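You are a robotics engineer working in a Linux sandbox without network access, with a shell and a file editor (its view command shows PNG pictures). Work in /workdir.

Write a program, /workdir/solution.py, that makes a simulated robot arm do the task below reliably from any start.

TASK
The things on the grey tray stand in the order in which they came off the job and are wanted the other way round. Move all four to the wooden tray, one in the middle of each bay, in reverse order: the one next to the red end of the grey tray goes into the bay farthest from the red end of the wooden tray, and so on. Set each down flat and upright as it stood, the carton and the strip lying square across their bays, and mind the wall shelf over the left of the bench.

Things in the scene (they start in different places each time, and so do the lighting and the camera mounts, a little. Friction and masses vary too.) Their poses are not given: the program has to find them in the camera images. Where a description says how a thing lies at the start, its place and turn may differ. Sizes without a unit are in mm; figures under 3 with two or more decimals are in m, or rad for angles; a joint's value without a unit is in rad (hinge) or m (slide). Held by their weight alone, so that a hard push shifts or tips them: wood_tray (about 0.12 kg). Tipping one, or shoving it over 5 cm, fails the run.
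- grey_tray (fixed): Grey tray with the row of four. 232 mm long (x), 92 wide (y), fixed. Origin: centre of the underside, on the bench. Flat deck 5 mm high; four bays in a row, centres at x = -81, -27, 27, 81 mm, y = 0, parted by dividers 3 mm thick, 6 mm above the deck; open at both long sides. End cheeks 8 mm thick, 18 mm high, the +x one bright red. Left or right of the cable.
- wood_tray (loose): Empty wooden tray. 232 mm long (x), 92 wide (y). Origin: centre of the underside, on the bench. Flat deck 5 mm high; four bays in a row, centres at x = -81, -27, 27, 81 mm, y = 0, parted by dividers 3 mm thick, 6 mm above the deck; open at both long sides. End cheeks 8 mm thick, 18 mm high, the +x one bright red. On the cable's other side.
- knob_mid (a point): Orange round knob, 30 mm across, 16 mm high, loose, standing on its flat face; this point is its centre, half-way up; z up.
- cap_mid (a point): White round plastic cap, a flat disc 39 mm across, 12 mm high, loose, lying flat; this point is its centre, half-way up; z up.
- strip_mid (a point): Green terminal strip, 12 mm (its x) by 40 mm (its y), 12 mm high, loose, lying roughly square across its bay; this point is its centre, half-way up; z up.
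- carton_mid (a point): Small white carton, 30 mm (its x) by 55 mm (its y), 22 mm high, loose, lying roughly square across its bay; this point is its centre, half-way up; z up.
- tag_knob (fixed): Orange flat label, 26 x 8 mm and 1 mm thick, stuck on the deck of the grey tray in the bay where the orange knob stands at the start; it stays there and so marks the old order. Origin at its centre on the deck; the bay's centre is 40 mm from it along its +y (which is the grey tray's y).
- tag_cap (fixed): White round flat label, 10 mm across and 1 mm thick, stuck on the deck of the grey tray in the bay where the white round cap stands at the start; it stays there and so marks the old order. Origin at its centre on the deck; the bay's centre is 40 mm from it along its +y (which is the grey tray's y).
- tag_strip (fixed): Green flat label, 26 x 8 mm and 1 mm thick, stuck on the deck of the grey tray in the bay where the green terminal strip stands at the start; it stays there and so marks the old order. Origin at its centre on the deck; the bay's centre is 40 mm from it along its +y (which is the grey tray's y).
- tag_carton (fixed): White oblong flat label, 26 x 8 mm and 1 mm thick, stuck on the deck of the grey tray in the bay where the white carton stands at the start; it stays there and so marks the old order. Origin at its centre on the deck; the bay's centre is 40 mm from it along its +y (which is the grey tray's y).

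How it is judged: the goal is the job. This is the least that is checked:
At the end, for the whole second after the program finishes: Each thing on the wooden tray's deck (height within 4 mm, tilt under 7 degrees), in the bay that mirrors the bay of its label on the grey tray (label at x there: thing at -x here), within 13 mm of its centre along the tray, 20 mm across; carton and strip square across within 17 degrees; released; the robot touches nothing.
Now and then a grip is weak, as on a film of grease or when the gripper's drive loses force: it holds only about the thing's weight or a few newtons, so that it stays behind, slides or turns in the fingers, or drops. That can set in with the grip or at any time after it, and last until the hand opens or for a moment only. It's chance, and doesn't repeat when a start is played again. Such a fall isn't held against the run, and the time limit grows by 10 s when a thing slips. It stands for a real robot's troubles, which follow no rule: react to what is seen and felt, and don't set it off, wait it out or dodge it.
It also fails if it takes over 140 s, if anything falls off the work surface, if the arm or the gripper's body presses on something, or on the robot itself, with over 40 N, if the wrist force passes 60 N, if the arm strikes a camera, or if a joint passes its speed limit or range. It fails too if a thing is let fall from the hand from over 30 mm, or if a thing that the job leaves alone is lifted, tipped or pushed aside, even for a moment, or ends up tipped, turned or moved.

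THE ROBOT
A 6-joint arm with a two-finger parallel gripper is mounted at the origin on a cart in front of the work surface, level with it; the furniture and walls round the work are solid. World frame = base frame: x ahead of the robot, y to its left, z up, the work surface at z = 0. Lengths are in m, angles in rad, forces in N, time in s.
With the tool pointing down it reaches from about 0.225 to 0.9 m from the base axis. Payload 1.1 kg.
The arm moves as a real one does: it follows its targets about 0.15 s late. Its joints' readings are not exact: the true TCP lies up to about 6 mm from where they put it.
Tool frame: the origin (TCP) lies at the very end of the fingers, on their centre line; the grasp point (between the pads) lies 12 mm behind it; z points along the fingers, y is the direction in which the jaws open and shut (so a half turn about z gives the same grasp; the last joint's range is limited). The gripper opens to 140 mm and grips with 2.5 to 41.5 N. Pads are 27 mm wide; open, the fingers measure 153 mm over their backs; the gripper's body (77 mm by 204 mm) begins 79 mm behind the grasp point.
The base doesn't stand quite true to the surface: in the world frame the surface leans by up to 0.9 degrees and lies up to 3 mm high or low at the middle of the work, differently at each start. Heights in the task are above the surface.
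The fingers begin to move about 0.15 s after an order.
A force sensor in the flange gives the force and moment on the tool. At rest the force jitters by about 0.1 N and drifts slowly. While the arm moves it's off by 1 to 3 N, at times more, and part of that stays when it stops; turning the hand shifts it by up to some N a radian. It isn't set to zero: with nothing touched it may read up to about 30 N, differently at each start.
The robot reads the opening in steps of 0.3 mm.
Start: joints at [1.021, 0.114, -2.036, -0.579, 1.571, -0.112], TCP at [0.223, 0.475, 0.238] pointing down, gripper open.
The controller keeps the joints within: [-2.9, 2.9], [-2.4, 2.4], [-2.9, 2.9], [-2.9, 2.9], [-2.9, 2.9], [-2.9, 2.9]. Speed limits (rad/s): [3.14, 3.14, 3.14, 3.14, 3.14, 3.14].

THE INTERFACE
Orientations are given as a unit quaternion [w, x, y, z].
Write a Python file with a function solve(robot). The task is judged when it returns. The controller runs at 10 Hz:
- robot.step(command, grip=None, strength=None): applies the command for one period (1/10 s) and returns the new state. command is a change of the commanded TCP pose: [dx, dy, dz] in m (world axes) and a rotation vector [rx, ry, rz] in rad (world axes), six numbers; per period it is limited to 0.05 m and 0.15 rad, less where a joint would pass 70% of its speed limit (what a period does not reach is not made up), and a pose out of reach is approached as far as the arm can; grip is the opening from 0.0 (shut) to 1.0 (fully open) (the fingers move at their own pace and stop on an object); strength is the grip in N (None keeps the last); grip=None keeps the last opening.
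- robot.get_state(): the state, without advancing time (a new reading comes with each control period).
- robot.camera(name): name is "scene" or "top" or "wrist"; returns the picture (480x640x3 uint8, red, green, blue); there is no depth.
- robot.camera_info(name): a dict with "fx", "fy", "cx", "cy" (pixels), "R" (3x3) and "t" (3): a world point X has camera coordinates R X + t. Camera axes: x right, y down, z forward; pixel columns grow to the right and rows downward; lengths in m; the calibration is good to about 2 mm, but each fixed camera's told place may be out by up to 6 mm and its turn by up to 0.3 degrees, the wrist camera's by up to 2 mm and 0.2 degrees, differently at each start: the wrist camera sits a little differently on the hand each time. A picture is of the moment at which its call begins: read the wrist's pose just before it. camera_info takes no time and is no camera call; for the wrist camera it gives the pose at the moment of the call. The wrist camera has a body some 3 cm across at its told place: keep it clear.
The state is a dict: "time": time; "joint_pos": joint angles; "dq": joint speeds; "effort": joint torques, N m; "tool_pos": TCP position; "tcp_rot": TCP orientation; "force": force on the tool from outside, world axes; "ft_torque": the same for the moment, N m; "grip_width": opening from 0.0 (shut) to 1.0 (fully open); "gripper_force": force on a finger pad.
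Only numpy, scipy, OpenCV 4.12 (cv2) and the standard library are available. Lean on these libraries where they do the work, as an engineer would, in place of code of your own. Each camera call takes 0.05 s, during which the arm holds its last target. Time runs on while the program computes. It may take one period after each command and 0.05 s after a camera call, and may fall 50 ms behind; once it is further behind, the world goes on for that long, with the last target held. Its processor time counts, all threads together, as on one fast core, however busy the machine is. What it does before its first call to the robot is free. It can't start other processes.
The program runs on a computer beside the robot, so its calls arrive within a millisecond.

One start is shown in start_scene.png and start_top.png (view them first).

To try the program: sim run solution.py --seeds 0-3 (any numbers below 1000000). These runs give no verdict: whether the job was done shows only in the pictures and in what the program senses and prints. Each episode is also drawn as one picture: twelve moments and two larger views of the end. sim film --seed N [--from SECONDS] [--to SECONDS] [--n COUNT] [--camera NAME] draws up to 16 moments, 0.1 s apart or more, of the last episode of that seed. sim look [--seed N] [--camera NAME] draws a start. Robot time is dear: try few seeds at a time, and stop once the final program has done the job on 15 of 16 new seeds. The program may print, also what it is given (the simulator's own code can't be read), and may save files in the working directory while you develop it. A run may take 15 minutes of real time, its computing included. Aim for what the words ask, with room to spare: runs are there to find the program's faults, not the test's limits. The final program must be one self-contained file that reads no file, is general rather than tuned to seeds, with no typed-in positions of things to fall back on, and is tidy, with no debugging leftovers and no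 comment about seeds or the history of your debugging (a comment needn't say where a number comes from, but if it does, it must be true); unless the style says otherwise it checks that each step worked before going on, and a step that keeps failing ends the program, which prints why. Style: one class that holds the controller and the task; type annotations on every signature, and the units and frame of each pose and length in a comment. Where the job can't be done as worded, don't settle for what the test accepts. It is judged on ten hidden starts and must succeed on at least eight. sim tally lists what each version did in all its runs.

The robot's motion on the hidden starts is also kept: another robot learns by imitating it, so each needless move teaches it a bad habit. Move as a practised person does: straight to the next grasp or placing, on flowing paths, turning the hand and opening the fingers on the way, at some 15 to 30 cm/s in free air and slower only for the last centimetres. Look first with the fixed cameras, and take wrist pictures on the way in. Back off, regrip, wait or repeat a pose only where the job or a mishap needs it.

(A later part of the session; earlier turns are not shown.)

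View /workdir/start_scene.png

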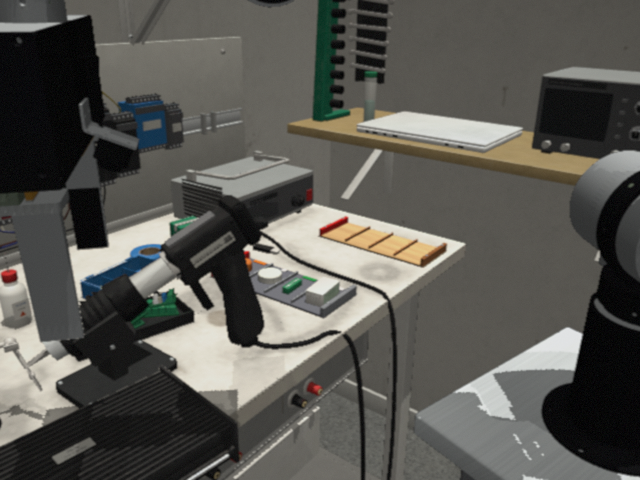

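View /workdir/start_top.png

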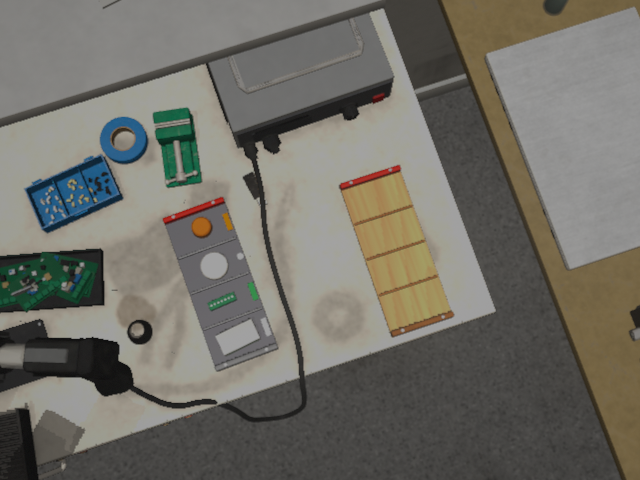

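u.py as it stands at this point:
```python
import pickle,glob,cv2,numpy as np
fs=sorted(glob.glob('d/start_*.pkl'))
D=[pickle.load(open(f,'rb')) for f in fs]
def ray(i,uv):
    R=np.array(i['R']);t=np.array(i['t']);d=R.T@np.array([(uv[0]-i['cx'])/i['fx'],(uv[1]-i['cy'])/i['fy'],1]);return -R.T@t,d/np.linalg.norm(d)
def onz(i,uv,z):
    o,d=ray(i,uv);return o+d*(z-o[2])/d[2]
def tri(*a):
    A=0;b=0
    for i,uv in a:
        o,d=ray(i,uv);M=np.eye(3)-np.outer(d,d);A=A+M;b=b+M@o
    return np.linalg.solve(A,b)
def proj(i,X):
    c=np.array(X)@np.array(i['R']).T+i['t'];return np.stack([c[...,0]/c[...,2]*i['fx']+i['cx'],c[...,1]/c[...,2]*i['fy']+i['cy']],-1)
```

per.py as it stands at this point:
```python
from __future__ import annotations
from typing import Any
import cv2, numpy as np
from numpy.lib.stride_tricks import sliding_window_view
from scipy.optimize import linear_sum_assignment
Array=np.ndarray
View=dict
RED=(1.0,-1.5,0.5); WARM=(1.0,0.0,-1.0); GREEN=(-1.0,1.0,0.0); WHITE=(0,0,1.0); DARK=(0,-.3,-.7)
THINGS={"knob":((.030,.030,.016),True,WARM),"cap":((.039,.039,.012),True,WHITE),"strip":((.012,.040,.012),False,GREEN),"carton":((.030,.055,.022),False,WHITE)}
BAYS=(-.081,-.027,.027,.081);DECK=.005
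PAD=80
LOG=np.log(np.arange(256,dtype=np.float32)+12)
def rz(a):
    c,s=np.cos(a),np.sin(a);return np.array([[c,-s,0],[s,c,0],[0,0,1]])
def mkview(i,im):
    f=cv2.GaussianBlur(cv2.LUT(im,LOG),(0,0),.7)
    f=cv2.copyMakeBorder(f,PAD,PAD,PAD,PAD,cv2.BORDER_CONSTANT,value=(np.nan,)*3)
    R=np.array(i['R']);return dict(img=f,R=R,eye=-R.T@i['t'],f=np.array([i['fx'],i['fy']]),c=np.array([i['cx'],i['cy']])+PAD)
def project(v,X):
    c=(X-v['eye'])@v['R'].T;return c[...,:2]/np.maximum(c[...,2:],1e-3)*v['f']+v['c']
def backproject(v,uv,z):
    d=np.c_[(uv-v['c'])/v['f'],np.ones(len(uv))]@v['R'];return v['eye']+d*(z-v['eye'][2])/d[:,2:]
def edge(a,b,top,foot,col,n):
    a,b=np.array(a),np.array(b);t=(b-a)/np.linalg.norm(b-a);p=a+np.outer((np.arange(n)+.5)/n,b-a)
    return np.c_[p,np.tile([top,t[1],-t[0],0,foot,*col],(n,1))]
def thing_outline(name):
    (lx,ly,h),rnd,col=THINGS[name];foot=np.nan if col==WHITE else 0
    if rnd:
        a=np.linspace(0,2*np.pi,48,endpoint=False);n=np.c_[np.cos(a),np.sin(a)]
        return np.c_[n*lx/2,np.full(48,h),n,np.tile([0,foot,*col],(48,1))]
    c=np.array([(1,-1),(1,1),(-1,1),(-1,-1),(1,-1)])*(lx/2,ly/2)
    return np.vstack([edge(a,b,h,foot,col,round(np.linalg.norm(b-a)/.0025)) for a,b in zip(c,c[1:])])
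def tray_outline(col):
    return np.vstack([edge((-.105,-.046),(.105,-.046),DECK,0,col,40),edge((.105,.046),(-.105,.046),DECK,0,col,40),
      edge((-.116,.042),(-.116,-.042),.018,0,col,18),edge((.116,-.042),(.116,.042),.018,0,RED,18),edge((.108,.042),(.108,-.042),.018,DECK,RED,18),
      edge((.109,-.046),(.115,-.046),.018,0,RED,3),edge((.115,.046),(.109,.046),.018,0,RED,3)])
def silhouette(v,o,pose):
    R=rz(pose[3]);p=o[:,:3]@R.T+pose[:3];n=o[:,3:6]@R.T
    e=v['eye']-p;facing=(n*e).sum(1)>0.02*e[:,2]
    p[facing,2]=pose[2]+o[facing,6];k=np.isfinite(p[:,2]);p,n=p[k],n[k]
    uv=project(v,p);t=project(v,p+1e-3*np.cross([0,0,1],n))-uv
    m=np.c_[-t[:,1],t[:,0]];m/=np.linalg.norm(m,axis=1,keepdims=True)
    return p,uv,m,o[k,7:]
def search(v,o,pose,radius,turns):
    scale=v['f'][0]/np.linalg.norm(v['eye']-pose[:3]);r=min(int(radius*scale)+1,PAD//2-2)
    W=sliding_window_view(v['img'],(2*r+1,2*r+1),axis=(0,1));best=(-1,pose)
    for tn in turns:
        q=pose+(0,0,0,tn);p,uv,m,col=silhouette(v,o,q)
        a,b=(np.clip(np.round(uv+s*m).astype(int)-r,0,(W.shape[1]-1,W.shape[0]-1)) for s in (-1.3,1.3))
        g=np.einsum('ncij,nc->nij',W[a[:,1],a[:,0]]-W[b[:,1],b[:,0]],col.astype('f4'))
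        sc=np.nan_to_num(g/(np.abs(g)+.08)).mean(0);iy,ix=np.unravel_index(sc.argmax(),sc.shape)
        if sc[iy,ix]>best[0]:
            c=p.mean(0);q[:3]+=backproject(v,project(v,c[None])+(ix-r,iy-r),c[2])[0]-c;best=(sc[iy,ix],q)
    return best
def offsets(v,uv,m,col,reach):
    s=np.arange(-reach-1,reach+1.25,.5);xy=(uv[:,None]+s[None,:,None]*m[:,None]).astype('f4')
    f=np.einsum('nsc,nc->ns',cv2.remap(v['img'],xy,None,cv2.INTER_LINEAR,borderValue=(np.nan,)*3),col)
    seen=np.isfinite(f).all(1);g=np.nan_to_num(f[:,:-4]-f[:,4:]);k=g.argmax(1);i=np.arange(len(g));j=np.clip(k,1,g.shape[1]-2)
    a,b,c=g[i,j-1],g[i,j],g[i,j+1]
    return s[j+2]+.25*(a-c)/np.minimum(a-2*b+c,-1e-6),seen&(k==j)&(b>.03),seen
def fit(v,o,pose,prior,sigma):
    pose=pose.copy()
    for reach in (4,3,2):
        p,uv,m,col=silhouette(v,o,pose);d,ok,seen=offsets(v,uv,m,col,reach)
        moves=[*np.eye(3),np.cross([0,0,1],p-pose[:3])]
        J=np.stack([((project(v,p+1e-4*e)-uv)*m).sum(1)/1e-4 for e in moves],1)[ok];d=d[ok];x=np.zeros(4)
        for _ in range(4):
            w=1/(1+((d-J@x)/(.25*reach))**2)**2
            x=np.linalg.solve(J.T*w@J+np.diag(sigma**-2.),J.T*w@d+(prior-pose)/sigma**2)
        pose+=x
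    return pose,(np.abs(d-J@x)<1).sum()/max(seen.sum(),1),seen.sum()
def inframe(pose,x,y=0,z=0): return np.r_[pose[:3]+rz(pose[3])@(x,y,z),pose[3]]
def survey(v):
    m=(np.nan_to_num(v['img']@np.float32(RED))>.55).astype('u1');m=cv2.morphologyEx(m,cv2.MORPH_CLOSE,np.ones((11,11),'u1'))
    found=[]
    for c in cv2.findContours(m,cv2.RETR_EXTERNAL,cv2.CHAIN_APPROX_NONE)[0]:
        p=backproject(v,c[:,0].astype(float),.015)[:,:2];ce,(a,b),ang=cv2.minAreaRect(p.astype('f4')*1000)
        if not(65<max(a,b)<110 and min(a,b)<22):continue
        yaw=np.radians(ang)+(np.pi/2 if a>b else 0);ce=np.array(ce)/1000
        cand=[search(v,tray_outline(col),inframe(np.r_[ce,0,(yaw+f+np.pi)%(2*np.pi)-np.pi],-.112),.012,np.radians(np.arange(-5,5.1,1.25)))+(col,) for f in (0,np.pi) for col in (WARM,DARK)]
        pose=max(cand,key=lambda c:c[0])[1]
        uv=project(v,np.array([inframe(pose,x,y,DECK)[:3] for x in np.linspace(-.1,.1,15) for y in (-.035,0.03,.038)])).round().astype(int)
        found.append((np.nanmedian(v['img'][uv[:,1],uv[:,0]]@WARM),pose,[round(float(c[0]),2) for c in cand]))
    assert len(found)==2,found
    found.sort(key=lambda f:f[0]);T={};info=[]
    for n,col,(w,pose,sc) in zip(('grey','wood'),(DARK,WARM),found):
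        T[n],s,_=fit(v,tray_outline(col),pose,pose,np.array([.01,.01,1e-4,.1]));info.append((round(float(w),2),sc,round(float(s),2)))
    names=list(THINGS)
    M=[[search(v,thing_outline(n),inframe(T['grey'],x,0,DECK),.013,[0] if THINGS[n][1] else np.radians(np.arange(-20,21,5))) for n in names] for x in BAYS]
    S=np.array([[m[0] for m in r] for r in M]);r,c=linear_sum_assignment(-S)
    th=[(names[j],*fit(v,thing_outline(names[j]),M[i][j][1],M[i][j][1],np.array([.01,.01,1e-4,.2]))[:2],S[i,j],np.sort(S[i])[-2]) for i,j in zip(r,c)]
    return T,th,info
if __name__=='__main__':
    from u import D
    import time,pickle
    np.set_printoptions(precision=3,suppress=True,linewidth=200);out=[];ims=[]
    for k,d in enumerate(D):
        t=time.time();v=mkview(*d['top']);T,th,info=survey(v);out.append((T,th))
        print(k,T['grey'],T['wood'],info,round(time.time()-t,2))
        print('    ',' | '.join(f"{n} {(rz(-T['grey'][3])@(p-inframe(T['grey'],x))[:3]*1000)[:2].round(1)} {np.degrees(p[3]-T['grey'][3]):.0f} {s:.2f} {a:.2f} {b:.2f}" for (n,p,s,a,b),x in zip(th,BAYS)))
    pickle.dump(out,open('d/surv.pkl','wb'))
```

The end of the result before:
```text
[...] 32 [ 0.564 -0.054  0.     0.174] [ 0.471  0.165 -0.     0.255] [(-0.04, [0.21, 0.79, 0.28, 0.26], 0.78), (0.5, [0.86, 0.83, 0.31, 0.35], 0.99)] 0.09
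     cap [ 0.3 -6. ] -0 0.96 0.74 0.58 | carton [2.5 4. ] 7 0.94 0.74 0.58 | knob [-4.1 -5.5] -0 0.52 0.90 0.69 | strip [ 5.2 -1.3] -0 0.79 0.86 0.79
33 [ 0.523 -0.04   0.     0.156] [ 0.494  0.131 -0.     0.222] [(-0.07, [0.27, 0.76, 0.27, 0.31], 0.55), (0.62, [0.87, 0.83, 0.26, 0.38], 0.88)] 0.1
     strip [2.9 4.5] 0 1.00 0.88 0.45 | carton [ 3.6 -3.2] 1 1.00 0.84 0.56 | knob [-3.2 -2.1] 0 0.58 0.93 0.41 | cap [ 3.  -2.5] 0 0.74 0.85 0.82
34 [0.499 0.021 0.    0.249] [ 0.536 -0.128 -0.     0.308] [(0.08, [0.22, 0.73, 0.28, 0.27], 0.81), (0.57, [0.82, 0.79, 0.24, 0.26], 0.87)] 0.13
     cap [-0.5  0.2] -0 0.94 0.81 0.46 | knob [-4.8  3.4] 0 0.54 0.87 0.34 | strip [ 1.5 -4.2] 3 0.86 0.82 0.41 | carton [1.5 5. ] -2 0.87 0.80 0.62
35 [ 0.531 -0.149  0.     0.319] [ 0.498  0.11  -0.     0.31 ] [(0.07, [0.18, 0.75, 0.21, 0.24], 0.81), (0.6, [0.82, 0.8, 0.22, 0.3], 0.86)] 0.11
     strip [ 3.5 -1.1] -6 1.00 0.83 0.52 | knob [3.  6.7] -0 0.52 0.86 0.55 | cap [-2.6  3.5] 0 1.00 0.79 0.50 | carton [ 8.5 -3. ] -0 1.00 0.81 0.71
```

```bash
cd /workdir; cat > vis.py <<'E'
from per import *
import pickle,sys
from u import D
S=pickle.load(open('d/surv.pkl','rb'));ims=[]
for k in map(int,sys.argv[1:]):
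    i,im=D[k]['top'];v=mkview(i,im);T,th=S[k];z=5
    big=cv2.resize(im[:,:,::-1],None,fx=z,fy=z,interpolation=cv2.INTER_CUBIC)
    for o,p in [(tray_outline(DARK),T['grey'])]+[(thing_outline(t[0]),t[1]) for t in th]:
        for q in silhouette(v,o,p)[1]: cv2.circle(big,tuple(((q-PAD+.5)*z).astype(int)),1,(255,0,255),-1)
    c=((project(v,T['grey'][:3])-PAD)*z).astype(int);ims.append(big[c[1]-460:c[1]+460,c[0]-245:c[0]+245])
cv2.imwrite('pics/o.png',np.vstack([np.hstack(ims[:4]),np.hstack(ims[4:])]))
E
python3 vis.py 2 3 13 16 24 27 29 33
```

View /workdir/pics/o.png

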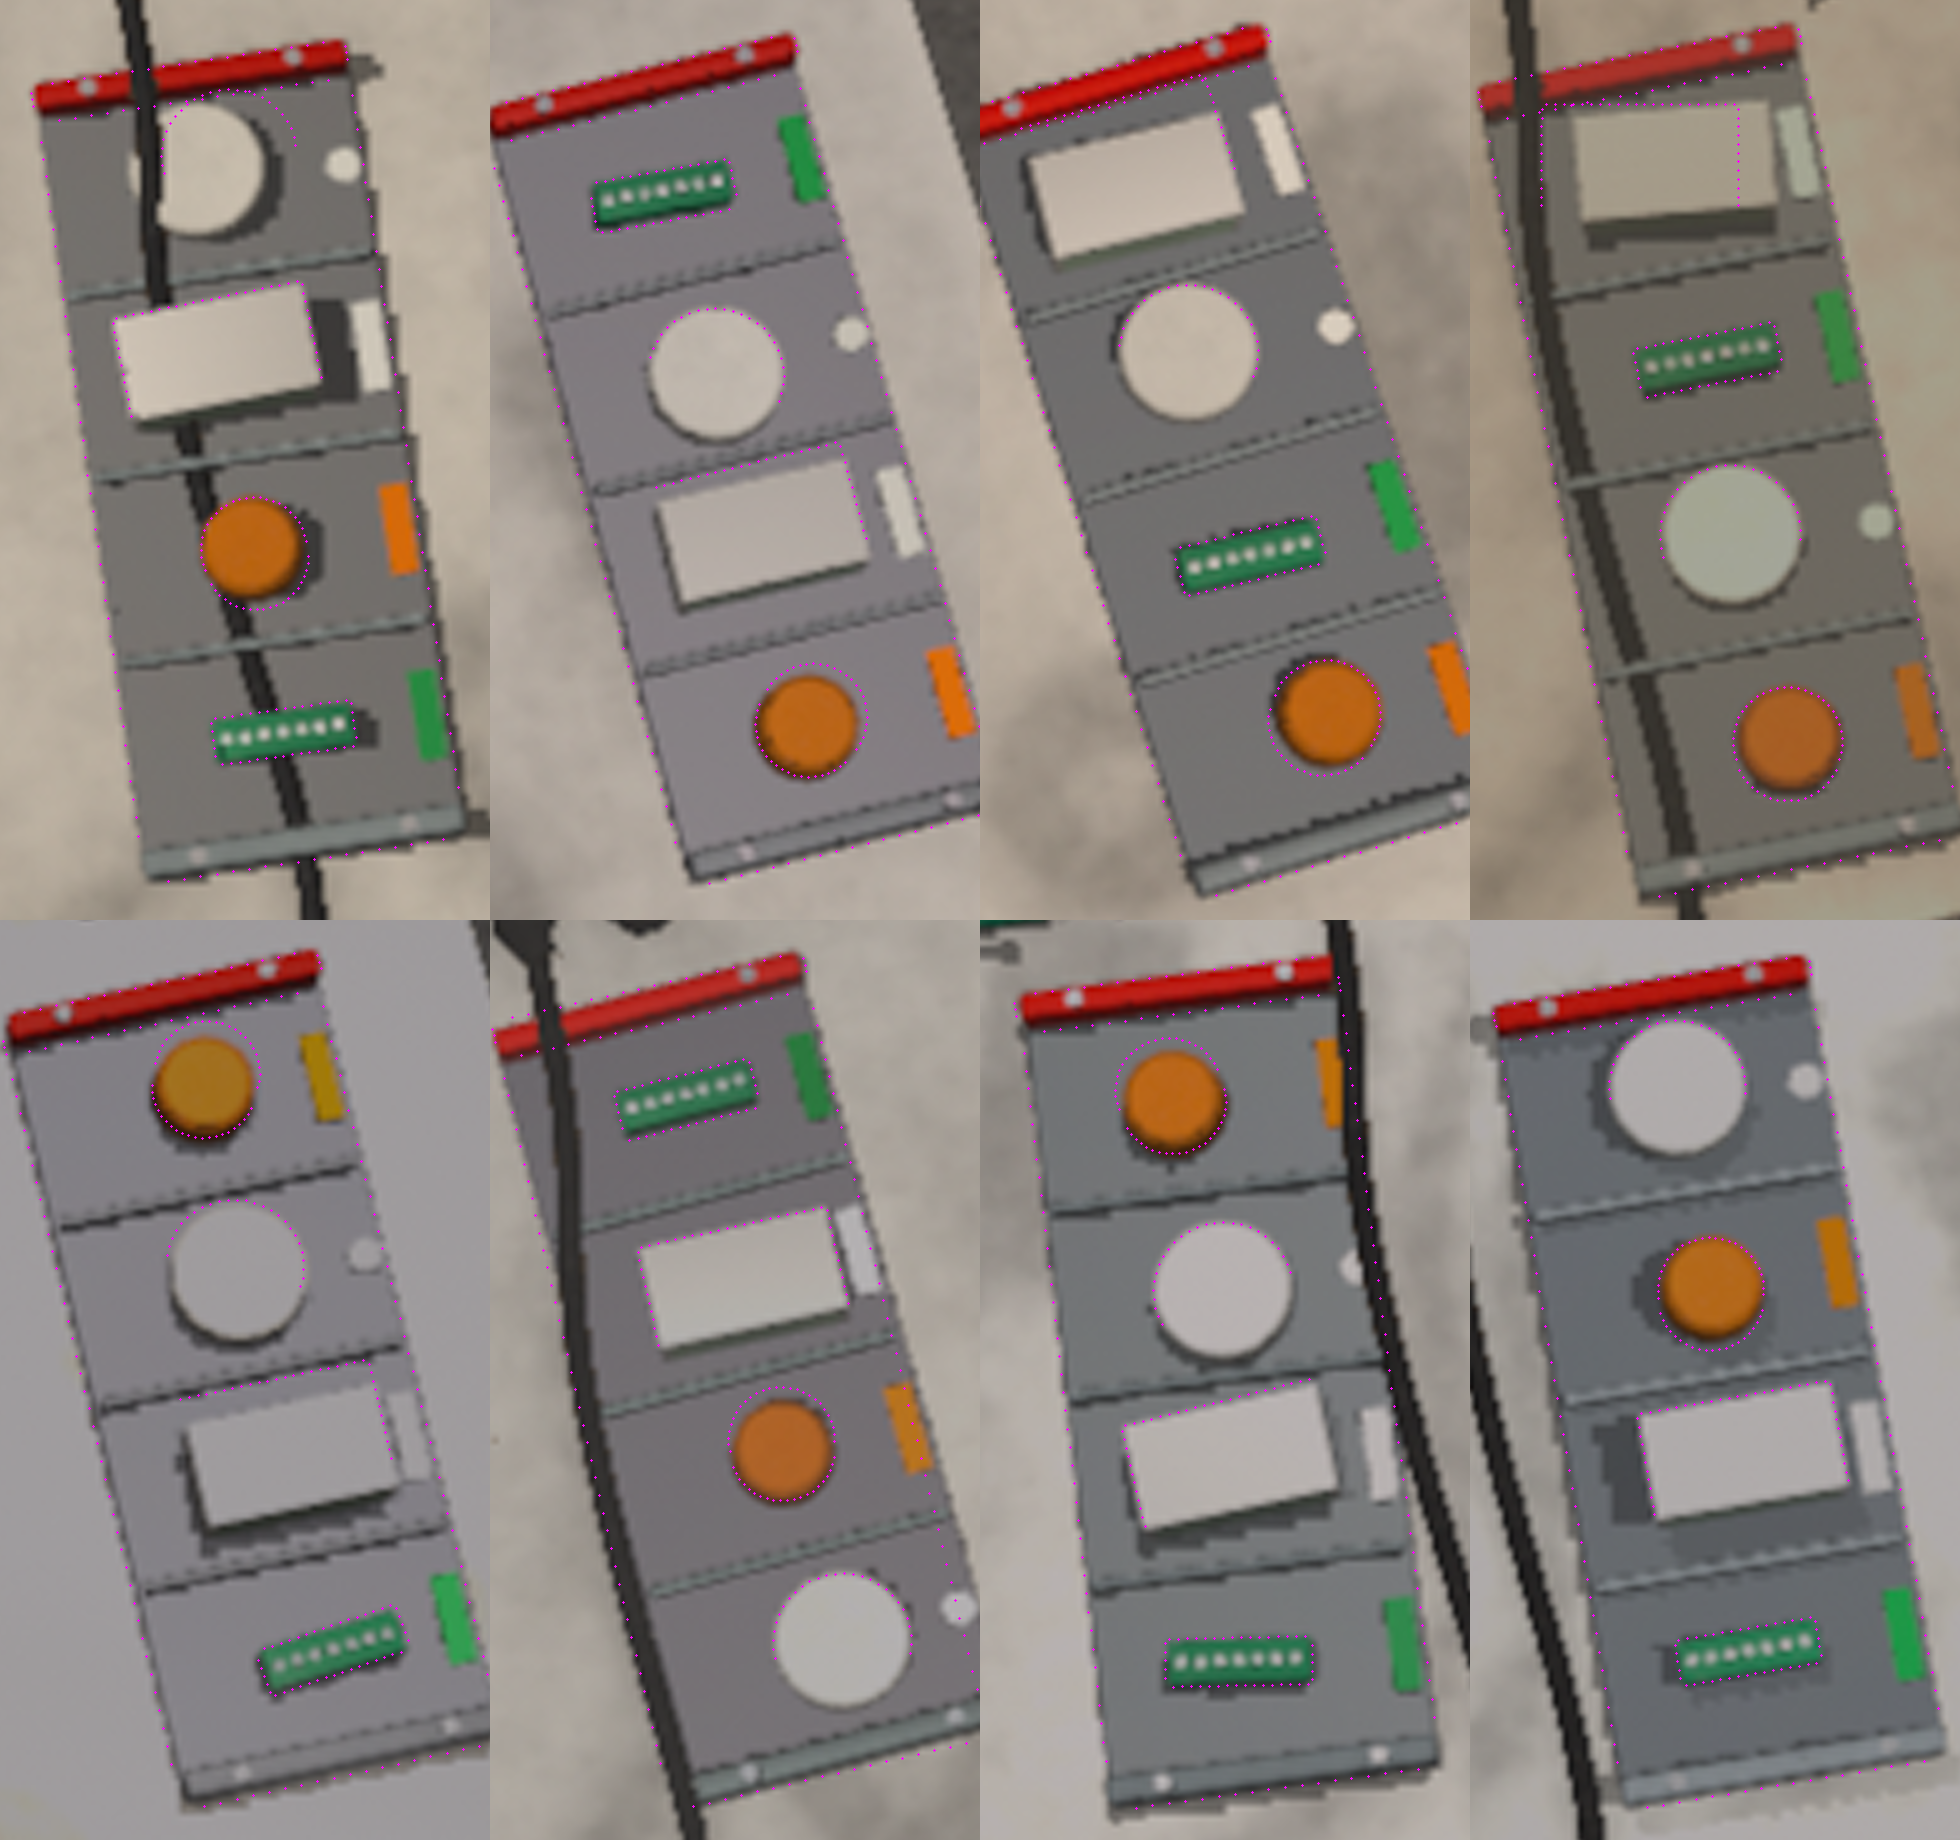

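```bash
cd /workdir; python3 - <<'E'
s=open('per.py').read()
s=s.replace("RED=(1.0,-1.5,0.5); WARM=(1.0,0.0,-1.0); GREEN=(-1.0,1.0,0.0); WHITE=(0,0,1.0); DARK=(0,-.3,-.7)","RED=(1.0,-1.5,0.5); WARM=(1.0,0.0,-1.0); GREEN=(-1.5,1.5,0.0); WHITE=(0,0,1.0); DARK=(-.5,-.5,0)")
s=s.replace("cv2.GaussianBlur(cv2.LUT(im,LOG),(0,0),.7)","cv2.GaussianBlur(im.astype('f4')+5,(0,0),.6)")
s=s.replace("foot=np.nan if col==WHITE else 0","foot=h if col==WHITE else h")
s=s.replace("""        g=np.einsum('ncij,nc->nij',W[a[:,1],a[:,0]]-W[b[:,1],b[:,0]],col.astype('f4'))
        sc=np.nan_to_num(g/(np.abs(g)+.08)).mean(0)""","""        a,b=W[a[:,1],a[:,0]],W[b[:,1],b[:,0]]
        g=np.einsum('ncij,nc->nij',a-b,col.astype('f4'))/np.maximum(a[:,1],b[:,1])
        sc=np.nan_to_num(g/(np.abs(g)+.12)).mean(0)""")
s=s.replace("(b>.03)","(b>3)")
s=s.replace("m=(np.nan_to_num(v['img']@np.float32(RED))>.55)","m=(np.nan_to_num(np.log(v['img'])@np.float32(RED))>.6)")
s=s.replace("np.nanmedian(v['img'][uv[:,1],uv[:,0]]@WARM)","np.nanmedian(np.log(v['img'][uv[:,1],uv[:,0]])@WARM)")
s=s.replace("def survey(v):","""def nocable(v,dist):
    g=np.nan_to_num(np.maximum(v['img'][...,0],v['img'][...,1]));k=int(.010*v['f'][0]/dist)|1
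    m=cv2.dilate((g<.55*cv2.morphologyEx(g,cv2.MORPH_CLOSE,np.ones((k,k),'u1'))).astype('u1'),np.ones((3,3),'u1'))
    im=v['img'].copy();im[m>0]=np.nan;return dict(v,img=im)
def survey(v):
    vc=nocable(v,1.35)""")
s=s.replace("cand=[search(v,","cand=[search(vc,").replace("T[n],s,_=fit(v,","T[n],s,_=fit(vc,")
open('per.py','w').write(s)
E
OMP_NUM_THREADS=1 python3 per.py; python3 vis.py 2 3 13 16 24 27 29 33
```

View /workdir/pics/o.png

```text
0 [0.551 0.031 0.    0.099] [ 0.589 -0.125 -0.     0.264] [(0.01, [0.17, 0.69, 0.21, 0.23], 0.77), (0.69, [0.67, 0.34, 0.14, 0.16], 0.9)] 0.13
     knob [3.1 4.4] -0 0.60 0.90 0.24 | strip [-0.2  4.4] -2 1.00 0.84 0.37 | cap [-0.7 -4.4] -0 1.00 0.75 0.39 | carton [-0.6  0.9] -2 0.97 0.73 0.46
1 [ 0.569 -0.06  -0.     0.32 ] [ 0.454  0.176 -0.     0.188] [(0.06, [0.17, 0.67, 0.24, 0.25], 0.81), (0.81, [0.64, 0.26, 0.21, 0.24], 0.92)] 0.12
     cap [-1.2  1.3] -0 0.98 0.71 0.35 | knob [-0.1 -3.8] 0 0.54 0.89 0.23 | carton [4.2 0.5] 5 1.00 0.74 0.34 | strip [-3.6  0.1] -6 1.00 0.84 0.49
2 [0.526 0.013 0.    0.12 ] [ 0.581 -0.125 -0.     0.112] [(0.06, [0.14, 0.61, 0.17, 0.21], 0.66), (0.76, [0.61, 0.26, 0.14, 0.17], 0.96)] 0.11
     strip [0.2 0.6] -1 1.00 0.86 0.32 | knob [-0.8  0.9] -0 0.54 0.90 0.23 | carton [1.6 3.4] 3 0.99 0.75 0.43 | cap [4.1 2.3] -0 0.81 0.56 0.43
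3 [ 0.582 -0.161 -0.     0.234] [ 0.463  0.169 -0.     0.132] [(0.01, [0.18, 0.69, 0.21, 0.27], 0.82), (0.65, [0.68, 0.28, 0.21, 0.25], 0.79)] 0.11
     knob [-2.   3.2] 0 0.60 0.86 0.25 | carton [1.6 1.8] -1 0.99 0.66 0.41 | cap [-3.2  0.6] -0 0.65 0.65 0.34 | strip [-1.8  3.1] -4 1.00 0.84 0.52
4 [ 0.574 -0.18   0.     0.162] [ 0.534  0.019 -0.     0.106] [(0.09, [0.34, 0.71, 0.22, 0.18], 0.83), (0.57, [0.63, 0.38, 0.16, 0.16], 0.87)] 0.11
     strip [ 2.  -2.2] 3 1.00 0.85 0.35 | carton [ 2.2 -3.7] 4 0.99 0.74 0.40 | cap [-4.1  0.1] 0 0.79 0.74 0.39 | knob [-3.8  6. ] 0 0.56 0.88 0.44
5 [ 0.508  0.111 -0.     0.111] [ 0.532 -0.078 -0.     0.137] [(0.0, [0.27, 0.74, 0.24, 0.31], 0.85), (0.59, [0.65, 0.38, 0.14, 0.15], 0.85)] 0.12
     carton [ 3.7 -3.6] -2 1.00 0.73 0.31 | strip [0.6 1.9] -4 1.00 0.86 0.33 | cap [2.5 4.8] 0 0.73 0.72 0.34 | knob [-1.3  6.2] 0 0.58 0.88 0.38
6 [0.498 0.111 0.    0.188] [ 0.55  -0.166 -0.     0.18 ] [(-0.03, [0.17, 0.63, 0.22, 0.25], 0.77), (0.48, [0.74, 0.42, 0.2, 0.33], 0.86)] 0.11
     knob [-3.5  3. ] 0 0.58 0.85 0.21 | cap [-0.9 -1.8] 0 0.75 0.64 0.30 | carton [ 3.7 -5. ] 4 0.91 0.71 0.28 | strip [ 3.9 -2.8] -2 1.00 0.81 0.25
7 [ 0.586 -0.157  0.     0.153] [ 0.513  0.011 -0.     0.291] [(-0.0, [0.17, 0.75, 0.26, 0.29], 0.84), (0.65, [0.65, 0.37, 0.16, 0.14], 0.95)] 0.12
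     cap [-2.7 -6.5] -0 0.77 0.74 0.31 | carton [ 3.5 -0.3] 2 1.00 0.76 0.32 | knob [-0.7  6.4] -0 0.56 0.89 0.24 | strip [-1. -6.] -5 1.00 0.84 0.48
8 [0.515 0.024 0.    0.278] [ 0.59  -0.145 -0.     0.185] [(0.09, [0.18, 0.59, 0.23, 0.18], 0.78), (0.55, [0.63, 0.39, 0.16, 0.23], 0.83)] 0.12
     knob [-1.  -3.1] -0 0.58 0.86 0.25 | cap [-1.6 -6.1] 0 0.67 0.70 0.39 | strip [-0.3  2. ] -6 1.00 0.84 0.31 | carton [2.5 5.4] -2 0.79 0.72 0.56
9 [ 0.584 -0.062  0.     0.274] [ 0.476  0.158 -0.     0.304] [(0.06, [0.14, 0.47, 0.14, 0.16], 0.79), (0.66, [0.57, 0.27, 0.17, 0.18], 1.0)] 0.11
     knob [ 4.9 -0.7] 0 0.52 0.86 0.35 | strip [-0.6  5.2] -4 1.00 0.84 0.44 | carton [4.1 3.1] 6 0.90 0.73 0.45 | cap [ 4. -0.] -0 0.83 0.71 0.48
10 [ 0.521 -0.014 -0.     0.136] [ 0.555 -0.171  0.     0.294] [(0.08, [0.14, 0.58, 0.2, 0.24], 0.8), (0.74, [0.73, 0.52, 0.21, 0.27], 0.65)] 0.12
     carton [ 3.2 -1.5] -1 1.00 0.67 0.37 | cap [-0.4  4.6] -0 0.71 0.67 0.31 | knob [-1.1  1.8] -0 0.52 0.85 0.22 | strip [-3.1 -2.9] 2 1.00 0.83 0.52
11 [ 0.542  0.036 -0.     0.107] [ 0.555 -0.15  -0.     0.136] [(-0.02, [0.17, 0.72, 0.23, 0.22], 0.73), (0.72, [0.75, 0.41, 0.19, 0.34], 0.86)] 0.12
     carton [-1.9 -1.4] 6 1.00 0.77 0.51 | knob [-2.9  2.9] 0 0.60 0.90 0.31 | strip [ 0.7 -3.2] -4 1.00 0.85 0.39 | cap [-1.7 -4.5] 0 0.90 0.69 0.46
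12 [ 0.528 -0.085  0.     0.137] [ 0.483  0.077 -0.     0.122] [(-0.01, [0.19, 0.69, 0.22, 0.29], 0.85), (0.67, [0.55, 0.39, 0.18, 0.16], 0.84)] 0.11
     knob [3.2 0.7] 0 0.60 0.87 0.23 | cap [ 3.2 -3. ] -0 0.81 0.73 0.41 | strip [ 3.6 -4.3] -1 1.00 0.84 0.29 | carton [-2.1  3.3] 3 1.00 0.75 0.47
13 [ 0.536 -0.088  0.     0.302] [0.509 0.087 0.    0.27 ] [(0.02, [0.19, 0.69, 0.27, 0.24], 0.81), (0.72, [0.76, 0.45, 0.24, 0.3], 0.84)] 0.12
     knob [ 3.6 -3.4] 0 0.60 0.89 0.32 | strip [-2.7  4.2] -4 1.00 0.85 0.29 | cap [4.3 3.2] -0 1.00 0.72 0.30 | carton [-2.2  3.8] -3 1.00 0.74 0.43
14 [0.498 0.151 0.    0.109] [ 0.567 -0.145 -0.     0.184] [(0.04, [0.18, 0.66, 0.22, 0.31], 0.85), (0.53, [0.62, 0.42, 0.17, 0.26], 0.82)] 0.12
     strip [-2.2 -6. ] -0 1.00 0.83 0.26 | knob [ 1.5 -4.6] -0 0.58 0.83 0.27 | carton [ 4.  -5.1] -2 0.97 0.72 0.33 | cap [-3.3 -2.2] 0 0.81 0.68 0.36
15 [ 0.553 -0.077  0.     0.16 ] [ 0.521  0.077 -0.     0.097] [(0.02, [0.18, 0.64, 0.23, 0.24], 0.81), (0.7, [0.62, 0.37, 0.24, 0.23], 0.74)] 0.12
     knob [-4.3 -0.2] -0 0.48 0.84 0.27 | cap [1.6 2.9] -0 0.81 0.69 0.34 | strip [ 2.2 -2.3] 6 1.00 0.82 0.28 | carton [0.6 2.2] -6 0.99 0.71 0.50
16 [ 0.505 -0.012  0.     0.182] [ 0.541 -0.177 -0.     0.229] [(0.12, [0.14, 0.63, 0.17, 0.29], 0.81), (0.77, [0.61, 0.46, 0.14, 0.25], 0.7)] 0.12
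     knob [ 0.7 -2. ] -0 0.50 0.85 0.28 | cap [ 5.4 -0.2] -0 0.73 0.71 0.39 | strip [ 1.1 -2.6] -0 1.00 0.81 0.44 | carton [ 1.8 -4.5] -7 0.91 0.68 0.51
17 [ 0.539 -0.058 -0.     0.118] [0.501 0.176 0.    0.234] [(0.04, [0.17, 0.7, 0.22, 0.27], 0.87), (0.7, [0.68, 0.43, 0.23, 0.25], 0.77)] 0.11
     cap [ 3.  -2.4] -0 0.65 0.66 0.38 | knob [-1.7 -0.4] -0 0.60 0.88 0.25 | carton [-4.  -3.9] 3 1.00 0.68 0.39 | strip [ 1.9 -4.5] 4 1.00 0.85 0.32
18 [ 0.535 -0.126  0.     0.176] [ 0.464  0.155 -0.     0.294] [(0.02, [0.23, 0.6, 0.18, 0.25], 0.86), (0.71, [0.6, 0.34, 0.2, 0.22], 0.96)] 0.12
     strip [4.  4.8] 2 1.00 0.85 0.38 | carton [-1.9  2.2] 2 1.00 0.74 0.42 | cap [4.  2.5] -0 0.92 0.74 0.39 | knob [ 2.3 -1.3] 0 0.58 0.88 0.37
19 [ 0.541 -0.09  -0.     0.116] [0.506 0.078 0.    0.228] [(0.05, [0.17, 0.71, 0.21, 0.29], 0.86), (0.67, [0.54, 0.45, 0.24, 0.23], 0.75)] 0.11
     carton [ 2.9 -0.3] 0 1.00 0.72 0.34 | cap [-3.7 -5.1] -0 0.73 0.70 0.39 | knob [-1.4  6.9] 0 0.56 0.86 0.18 | strip [-1.   4.2] -1 1.00 0.85 0.51
20 [0.493 0.162 0.    0.121] [ 0.54  -0.052 -0.     0.145] [(0.11, [0.17, 0.63, 0.25, 0.22], 0.75), (0.77, [0.78, 0.52, 0.23, 0.25], 0.79)] 0.11
     carton [-2.5  6.5] 5 1.00 0.75 0.47 | strip [-2.6  0.3] -1 1.00 0.86 0.36 | knob [ 2.4 -3.6] 0 0.65 0.89 0.27 | cap [4.5 2.8] -0 1.00 0.76 0.42
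21 [ 0.549 -0.178  0.     0.221] [ 0.466  0.111 -0.     0.328] [(0.04, [0.18, 0.59, 0.21, 0.29], 0.63), (0.69, [0.77, 0.61, 0.27, 0.27], 0.98)] 0.12
     strip [ 1.9 -3.3] -3 1.00 0.80 0.29 | knob [-0.6 -0.9] -0 0.56 0.83 0.23 | cap [-0.9 -3. ] 0 1.00 0.75 0.40 | carton [-1.5  4.2] -1 1.00 0.75 0.48
22 [0.554 0.009 0.    0.12 ] [ 0.574 -0.129 -0.     0.127] [(0.04, [0.09, 0.59, 0.14, 0.17], 0.7), (0.65, [0.62, 0.41, 0.13, 0.2], 0.99)] 0.11
     knob [1.7 0.5] -0 0.42 0.85 0.30 | strip [-2.2  2.2] -7 1.00 0.82 0.38 | cap [2.9 0.4] 0 1.00 0.75 0.39 | carton [4.7 2.9] -1 0.90 0.74 0.54
23 [ 0.554 -0.191  0.     0.25 ] [ 0.509  0.006 -0.     0.29 ] [(0.05, [0.22, 0.72, 0.27, 0.32], 0.84), (0.52, [0.63, 0.29, 0.16, 0.15], 0.87)] 0.11
     carton [-3.   5.2] 3 1.00 0.74 0.37 | cap [ 0.7 -4.8] 0 0.83 0.73 0.30 | knob [3.7 1.3] 0 0.67 0.89 0.24 | strip [-0.6 -5. ] 1 1.00 0.86 0.50
24 [ 0.588 -0.132  0.     0.218] [ 0.53   0.043 -0.     0.122] [(-0.02, [0.18, 0.56, 0.14, 0.16], 0.98), (0.48, [0.55, 0.18, 0.14, 0.15], 0.99)] 0.12
     strip [-1.3 -3.6] 4 1.00 0.84 0.39 | carton [-0.5 -4.2] -0 1.00 0.66 0.48 | cap [ 2.8 -2. ] 0 0.71 0.63 0.37 | knob [ 2.2 -3.9] 0 0.60 0.88 0.39
25 [ 0.553 -0.077  0.     0.178] [ 0.511  0.103 -0.     0.148] [(0.0, [0.12, 0.59, 0.18, 0.17], 0.83), (0.7, [0.61, 0.38, 0.17, 0.21], 0.99)] 0.11
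     cap [-0.3  4.5] -0 0.92 0.72 0.32 | knob [-3.6  5.6] 0 0.54 0.88 0.23 | strip [-3.1 -0.9] 1 1.00 0.85 0.39 | carton [ 4.9 -2.2] -3 0.78 0.77 0.56
26 [ 0.515  0.023 -0.     0.186] [ 0.567 -0.131 -0.     0.288] [(0.08, [0.16, 0.61, 0.18, 0.2], 0.88), (0.66, [0.74, 0.39, 0.22, 0.23], 0.82)] 0.11
     strip [-1.   0.5] 6 1.00 0.82 0.32 | cap [3.  2.1] -0 1.00 0.76 0.41 | knob [-0.2 -4.8] 0 0.54 0.86 0.30 | carton [1.6 3.4] -1 1.00 0.77 0.53
27 [ 0.55  -0.011 -0.     0.266] [ 0.593 -0.143 -0.     0.138] [(0.0, [0.16, 0.57, 0.2, 0.25], 0.83), (0.66, [0.69, 0.48, 0.2, 0.26], 0.81)] 0.11
     cap [-1.  -3.4] 0 0.65 0.68 0.37 | knob [ 0.  -3.7] 0 0.56 0.85 0.24 | carton [-3.2 -4.9] -3 1.00 0.69 0.44 | strip [ 0.7 -3.7] -1 1.00 0.84 0.42
28 [0.489 0.104 0.    0.238] [ 0.539 -0.085 -0.     0.131] [(0.0, [0.16, 0.63, 0.22, 0.2], 0.7), (0.69, [0.65, 0.44, 0.15, 0.24], 0.8)] 0.12
     cap [-0.2 -0.8] -0 0.92 0.72 0.37 | strip [-3.6 -4.6] -4 1.00 0.84 0.23 | knob [0.9 5.3] -0 0.60 0.87 0.22 | carton [2.6 1.4] -3 0.84 0.76 0.55
29 [0.516 0.081 0.    0.116] [ 0.551 -0.175 -0.     0.327] [(-0.03, [0.18, 0.53, 0.26, 0.27], 0.69), (0.65, [0.64, 0.47, 0.14, 0.21], 0.92)] 0.12
     strip [-0.2  5.1] -6 1.00 0.85 0.27 | carton [1.3 0.3] 5 0.97 0.75 0.45 | cap [-3.1 -2.5] -0 1.00 0.73 0.48 | knob [-2.9  5.6] 0 0.54 0.89 0.43
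30 [0.502 0.109 0.    0.167] [ 0.544 -0.109 -0.     0.198] [(0.08, [0.2, 0.74, 0.25, 0.32], 0.86), (0.73, [0.75, 0.43, 0.22, 0.22], 0.83)] 0.12
     carton [ 1.5 -2.5] 5 1.00 0.70 0.39 | knob [0.4 2.5] -0 0.54 0.88 0.22 | cap [0.8 2.6] 0 0.83 0.71 0.35 | strip [-3.9 -1.1] 4 1.00 0.85 0.48
31 [ 0.547 -0.115  0.     0.203] [ 0.487  0.094 -0.     0.139] [(0.07, [0.19, 0.44, 0.1, 0.12], 0.79), (0.72, [0.56, 0.31, 0.23, 0.19], 1.0)] 0.12
     carton [-1.5 -0.9] 6 1.00 0.70 0.46 | strip [1.1 2.7] 2 1.00 0.85 0.41 | cap [ 2.  -1.2] -0 0.79 0.75 0.47 | knob [ 0. -2.] -0 0.50 0.88 0.37
32 [ 0.564 -0.054  0.     0.174] [ 0.471  0.165 -0.     0.254] [(-0.04, [0.18, 0.68, 0.24, 0.22], 0.84), (0.52, [0.65, 0.33, 0.19, 0.25], 1.0)] 0.12
     cap [ 1.3 -5.8] -0 0.98 0.67 0.32 | carton [2.3 4. ] 6 0.99 0.72 0.35 | knob [-2.4 -5.7] -0 0.77 0.89 0.29 | strip [ 4.2 -1. ] 3 1.00 0.86 0.26
33 [ 0.523 -0.04   0.     0.156] [ 0.494  0.131 -0.     0.221] [(-0.07, [0.18, 0.68, 0.21, 0.24], 0.62), (0.66, [0.69, 0.37, 0.18, 0.26], 0.86)] 0.12
     strip [2.3 4.6] 0 1.00 0.85 0.41 | carton [ 3.4 -3.1] 1 1.00 0.76 0.36 | knob [-1.4 -2.9] -0 0.65 0.90 0.27 | cap [ 3.5 -2.5] -0 0.96 0.77 0.47
34 [0.499 0.021 0.    0.25 ] [ 0.537 -0.128 -0.     0.308] [(0.09, [0.15, 0.67, 0.24, 0.19], 0.89), (0.58, [0.72, 0.42, 0.2, 0.22], 0.85)] 0.12
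     cap [0.1 1.9] -0 0.73 0.72 0.35 | knob [-2.5  2.7] 0 0.50 0.83 0.22 | strip [ 0.6 -4.1] 6 1.00 0.82 0.33 | carton [1.4 5.2] -2 1.00 0.73 0.52
35 [ 0.531 -0.15   0.     0.319] [ 0.499  0.111 -0.     0.311] [(0.07, [0.15, 0.68, 0.19, 0.2], 0.86), (0.64, [0.71, 0.44, 0.17, 0.25], 0.78)] 0.11
     strip [ 3.  -0.1] -6 1.00 0.83 0.33 | knob [2.3 6.4] 0 0.54 0.84 0.21 | cap [-1.9  3.7] -0 0.85 0.68 0.29 | carton [ 3.7 -3.8] 1 0.99 0.71 0.52
```

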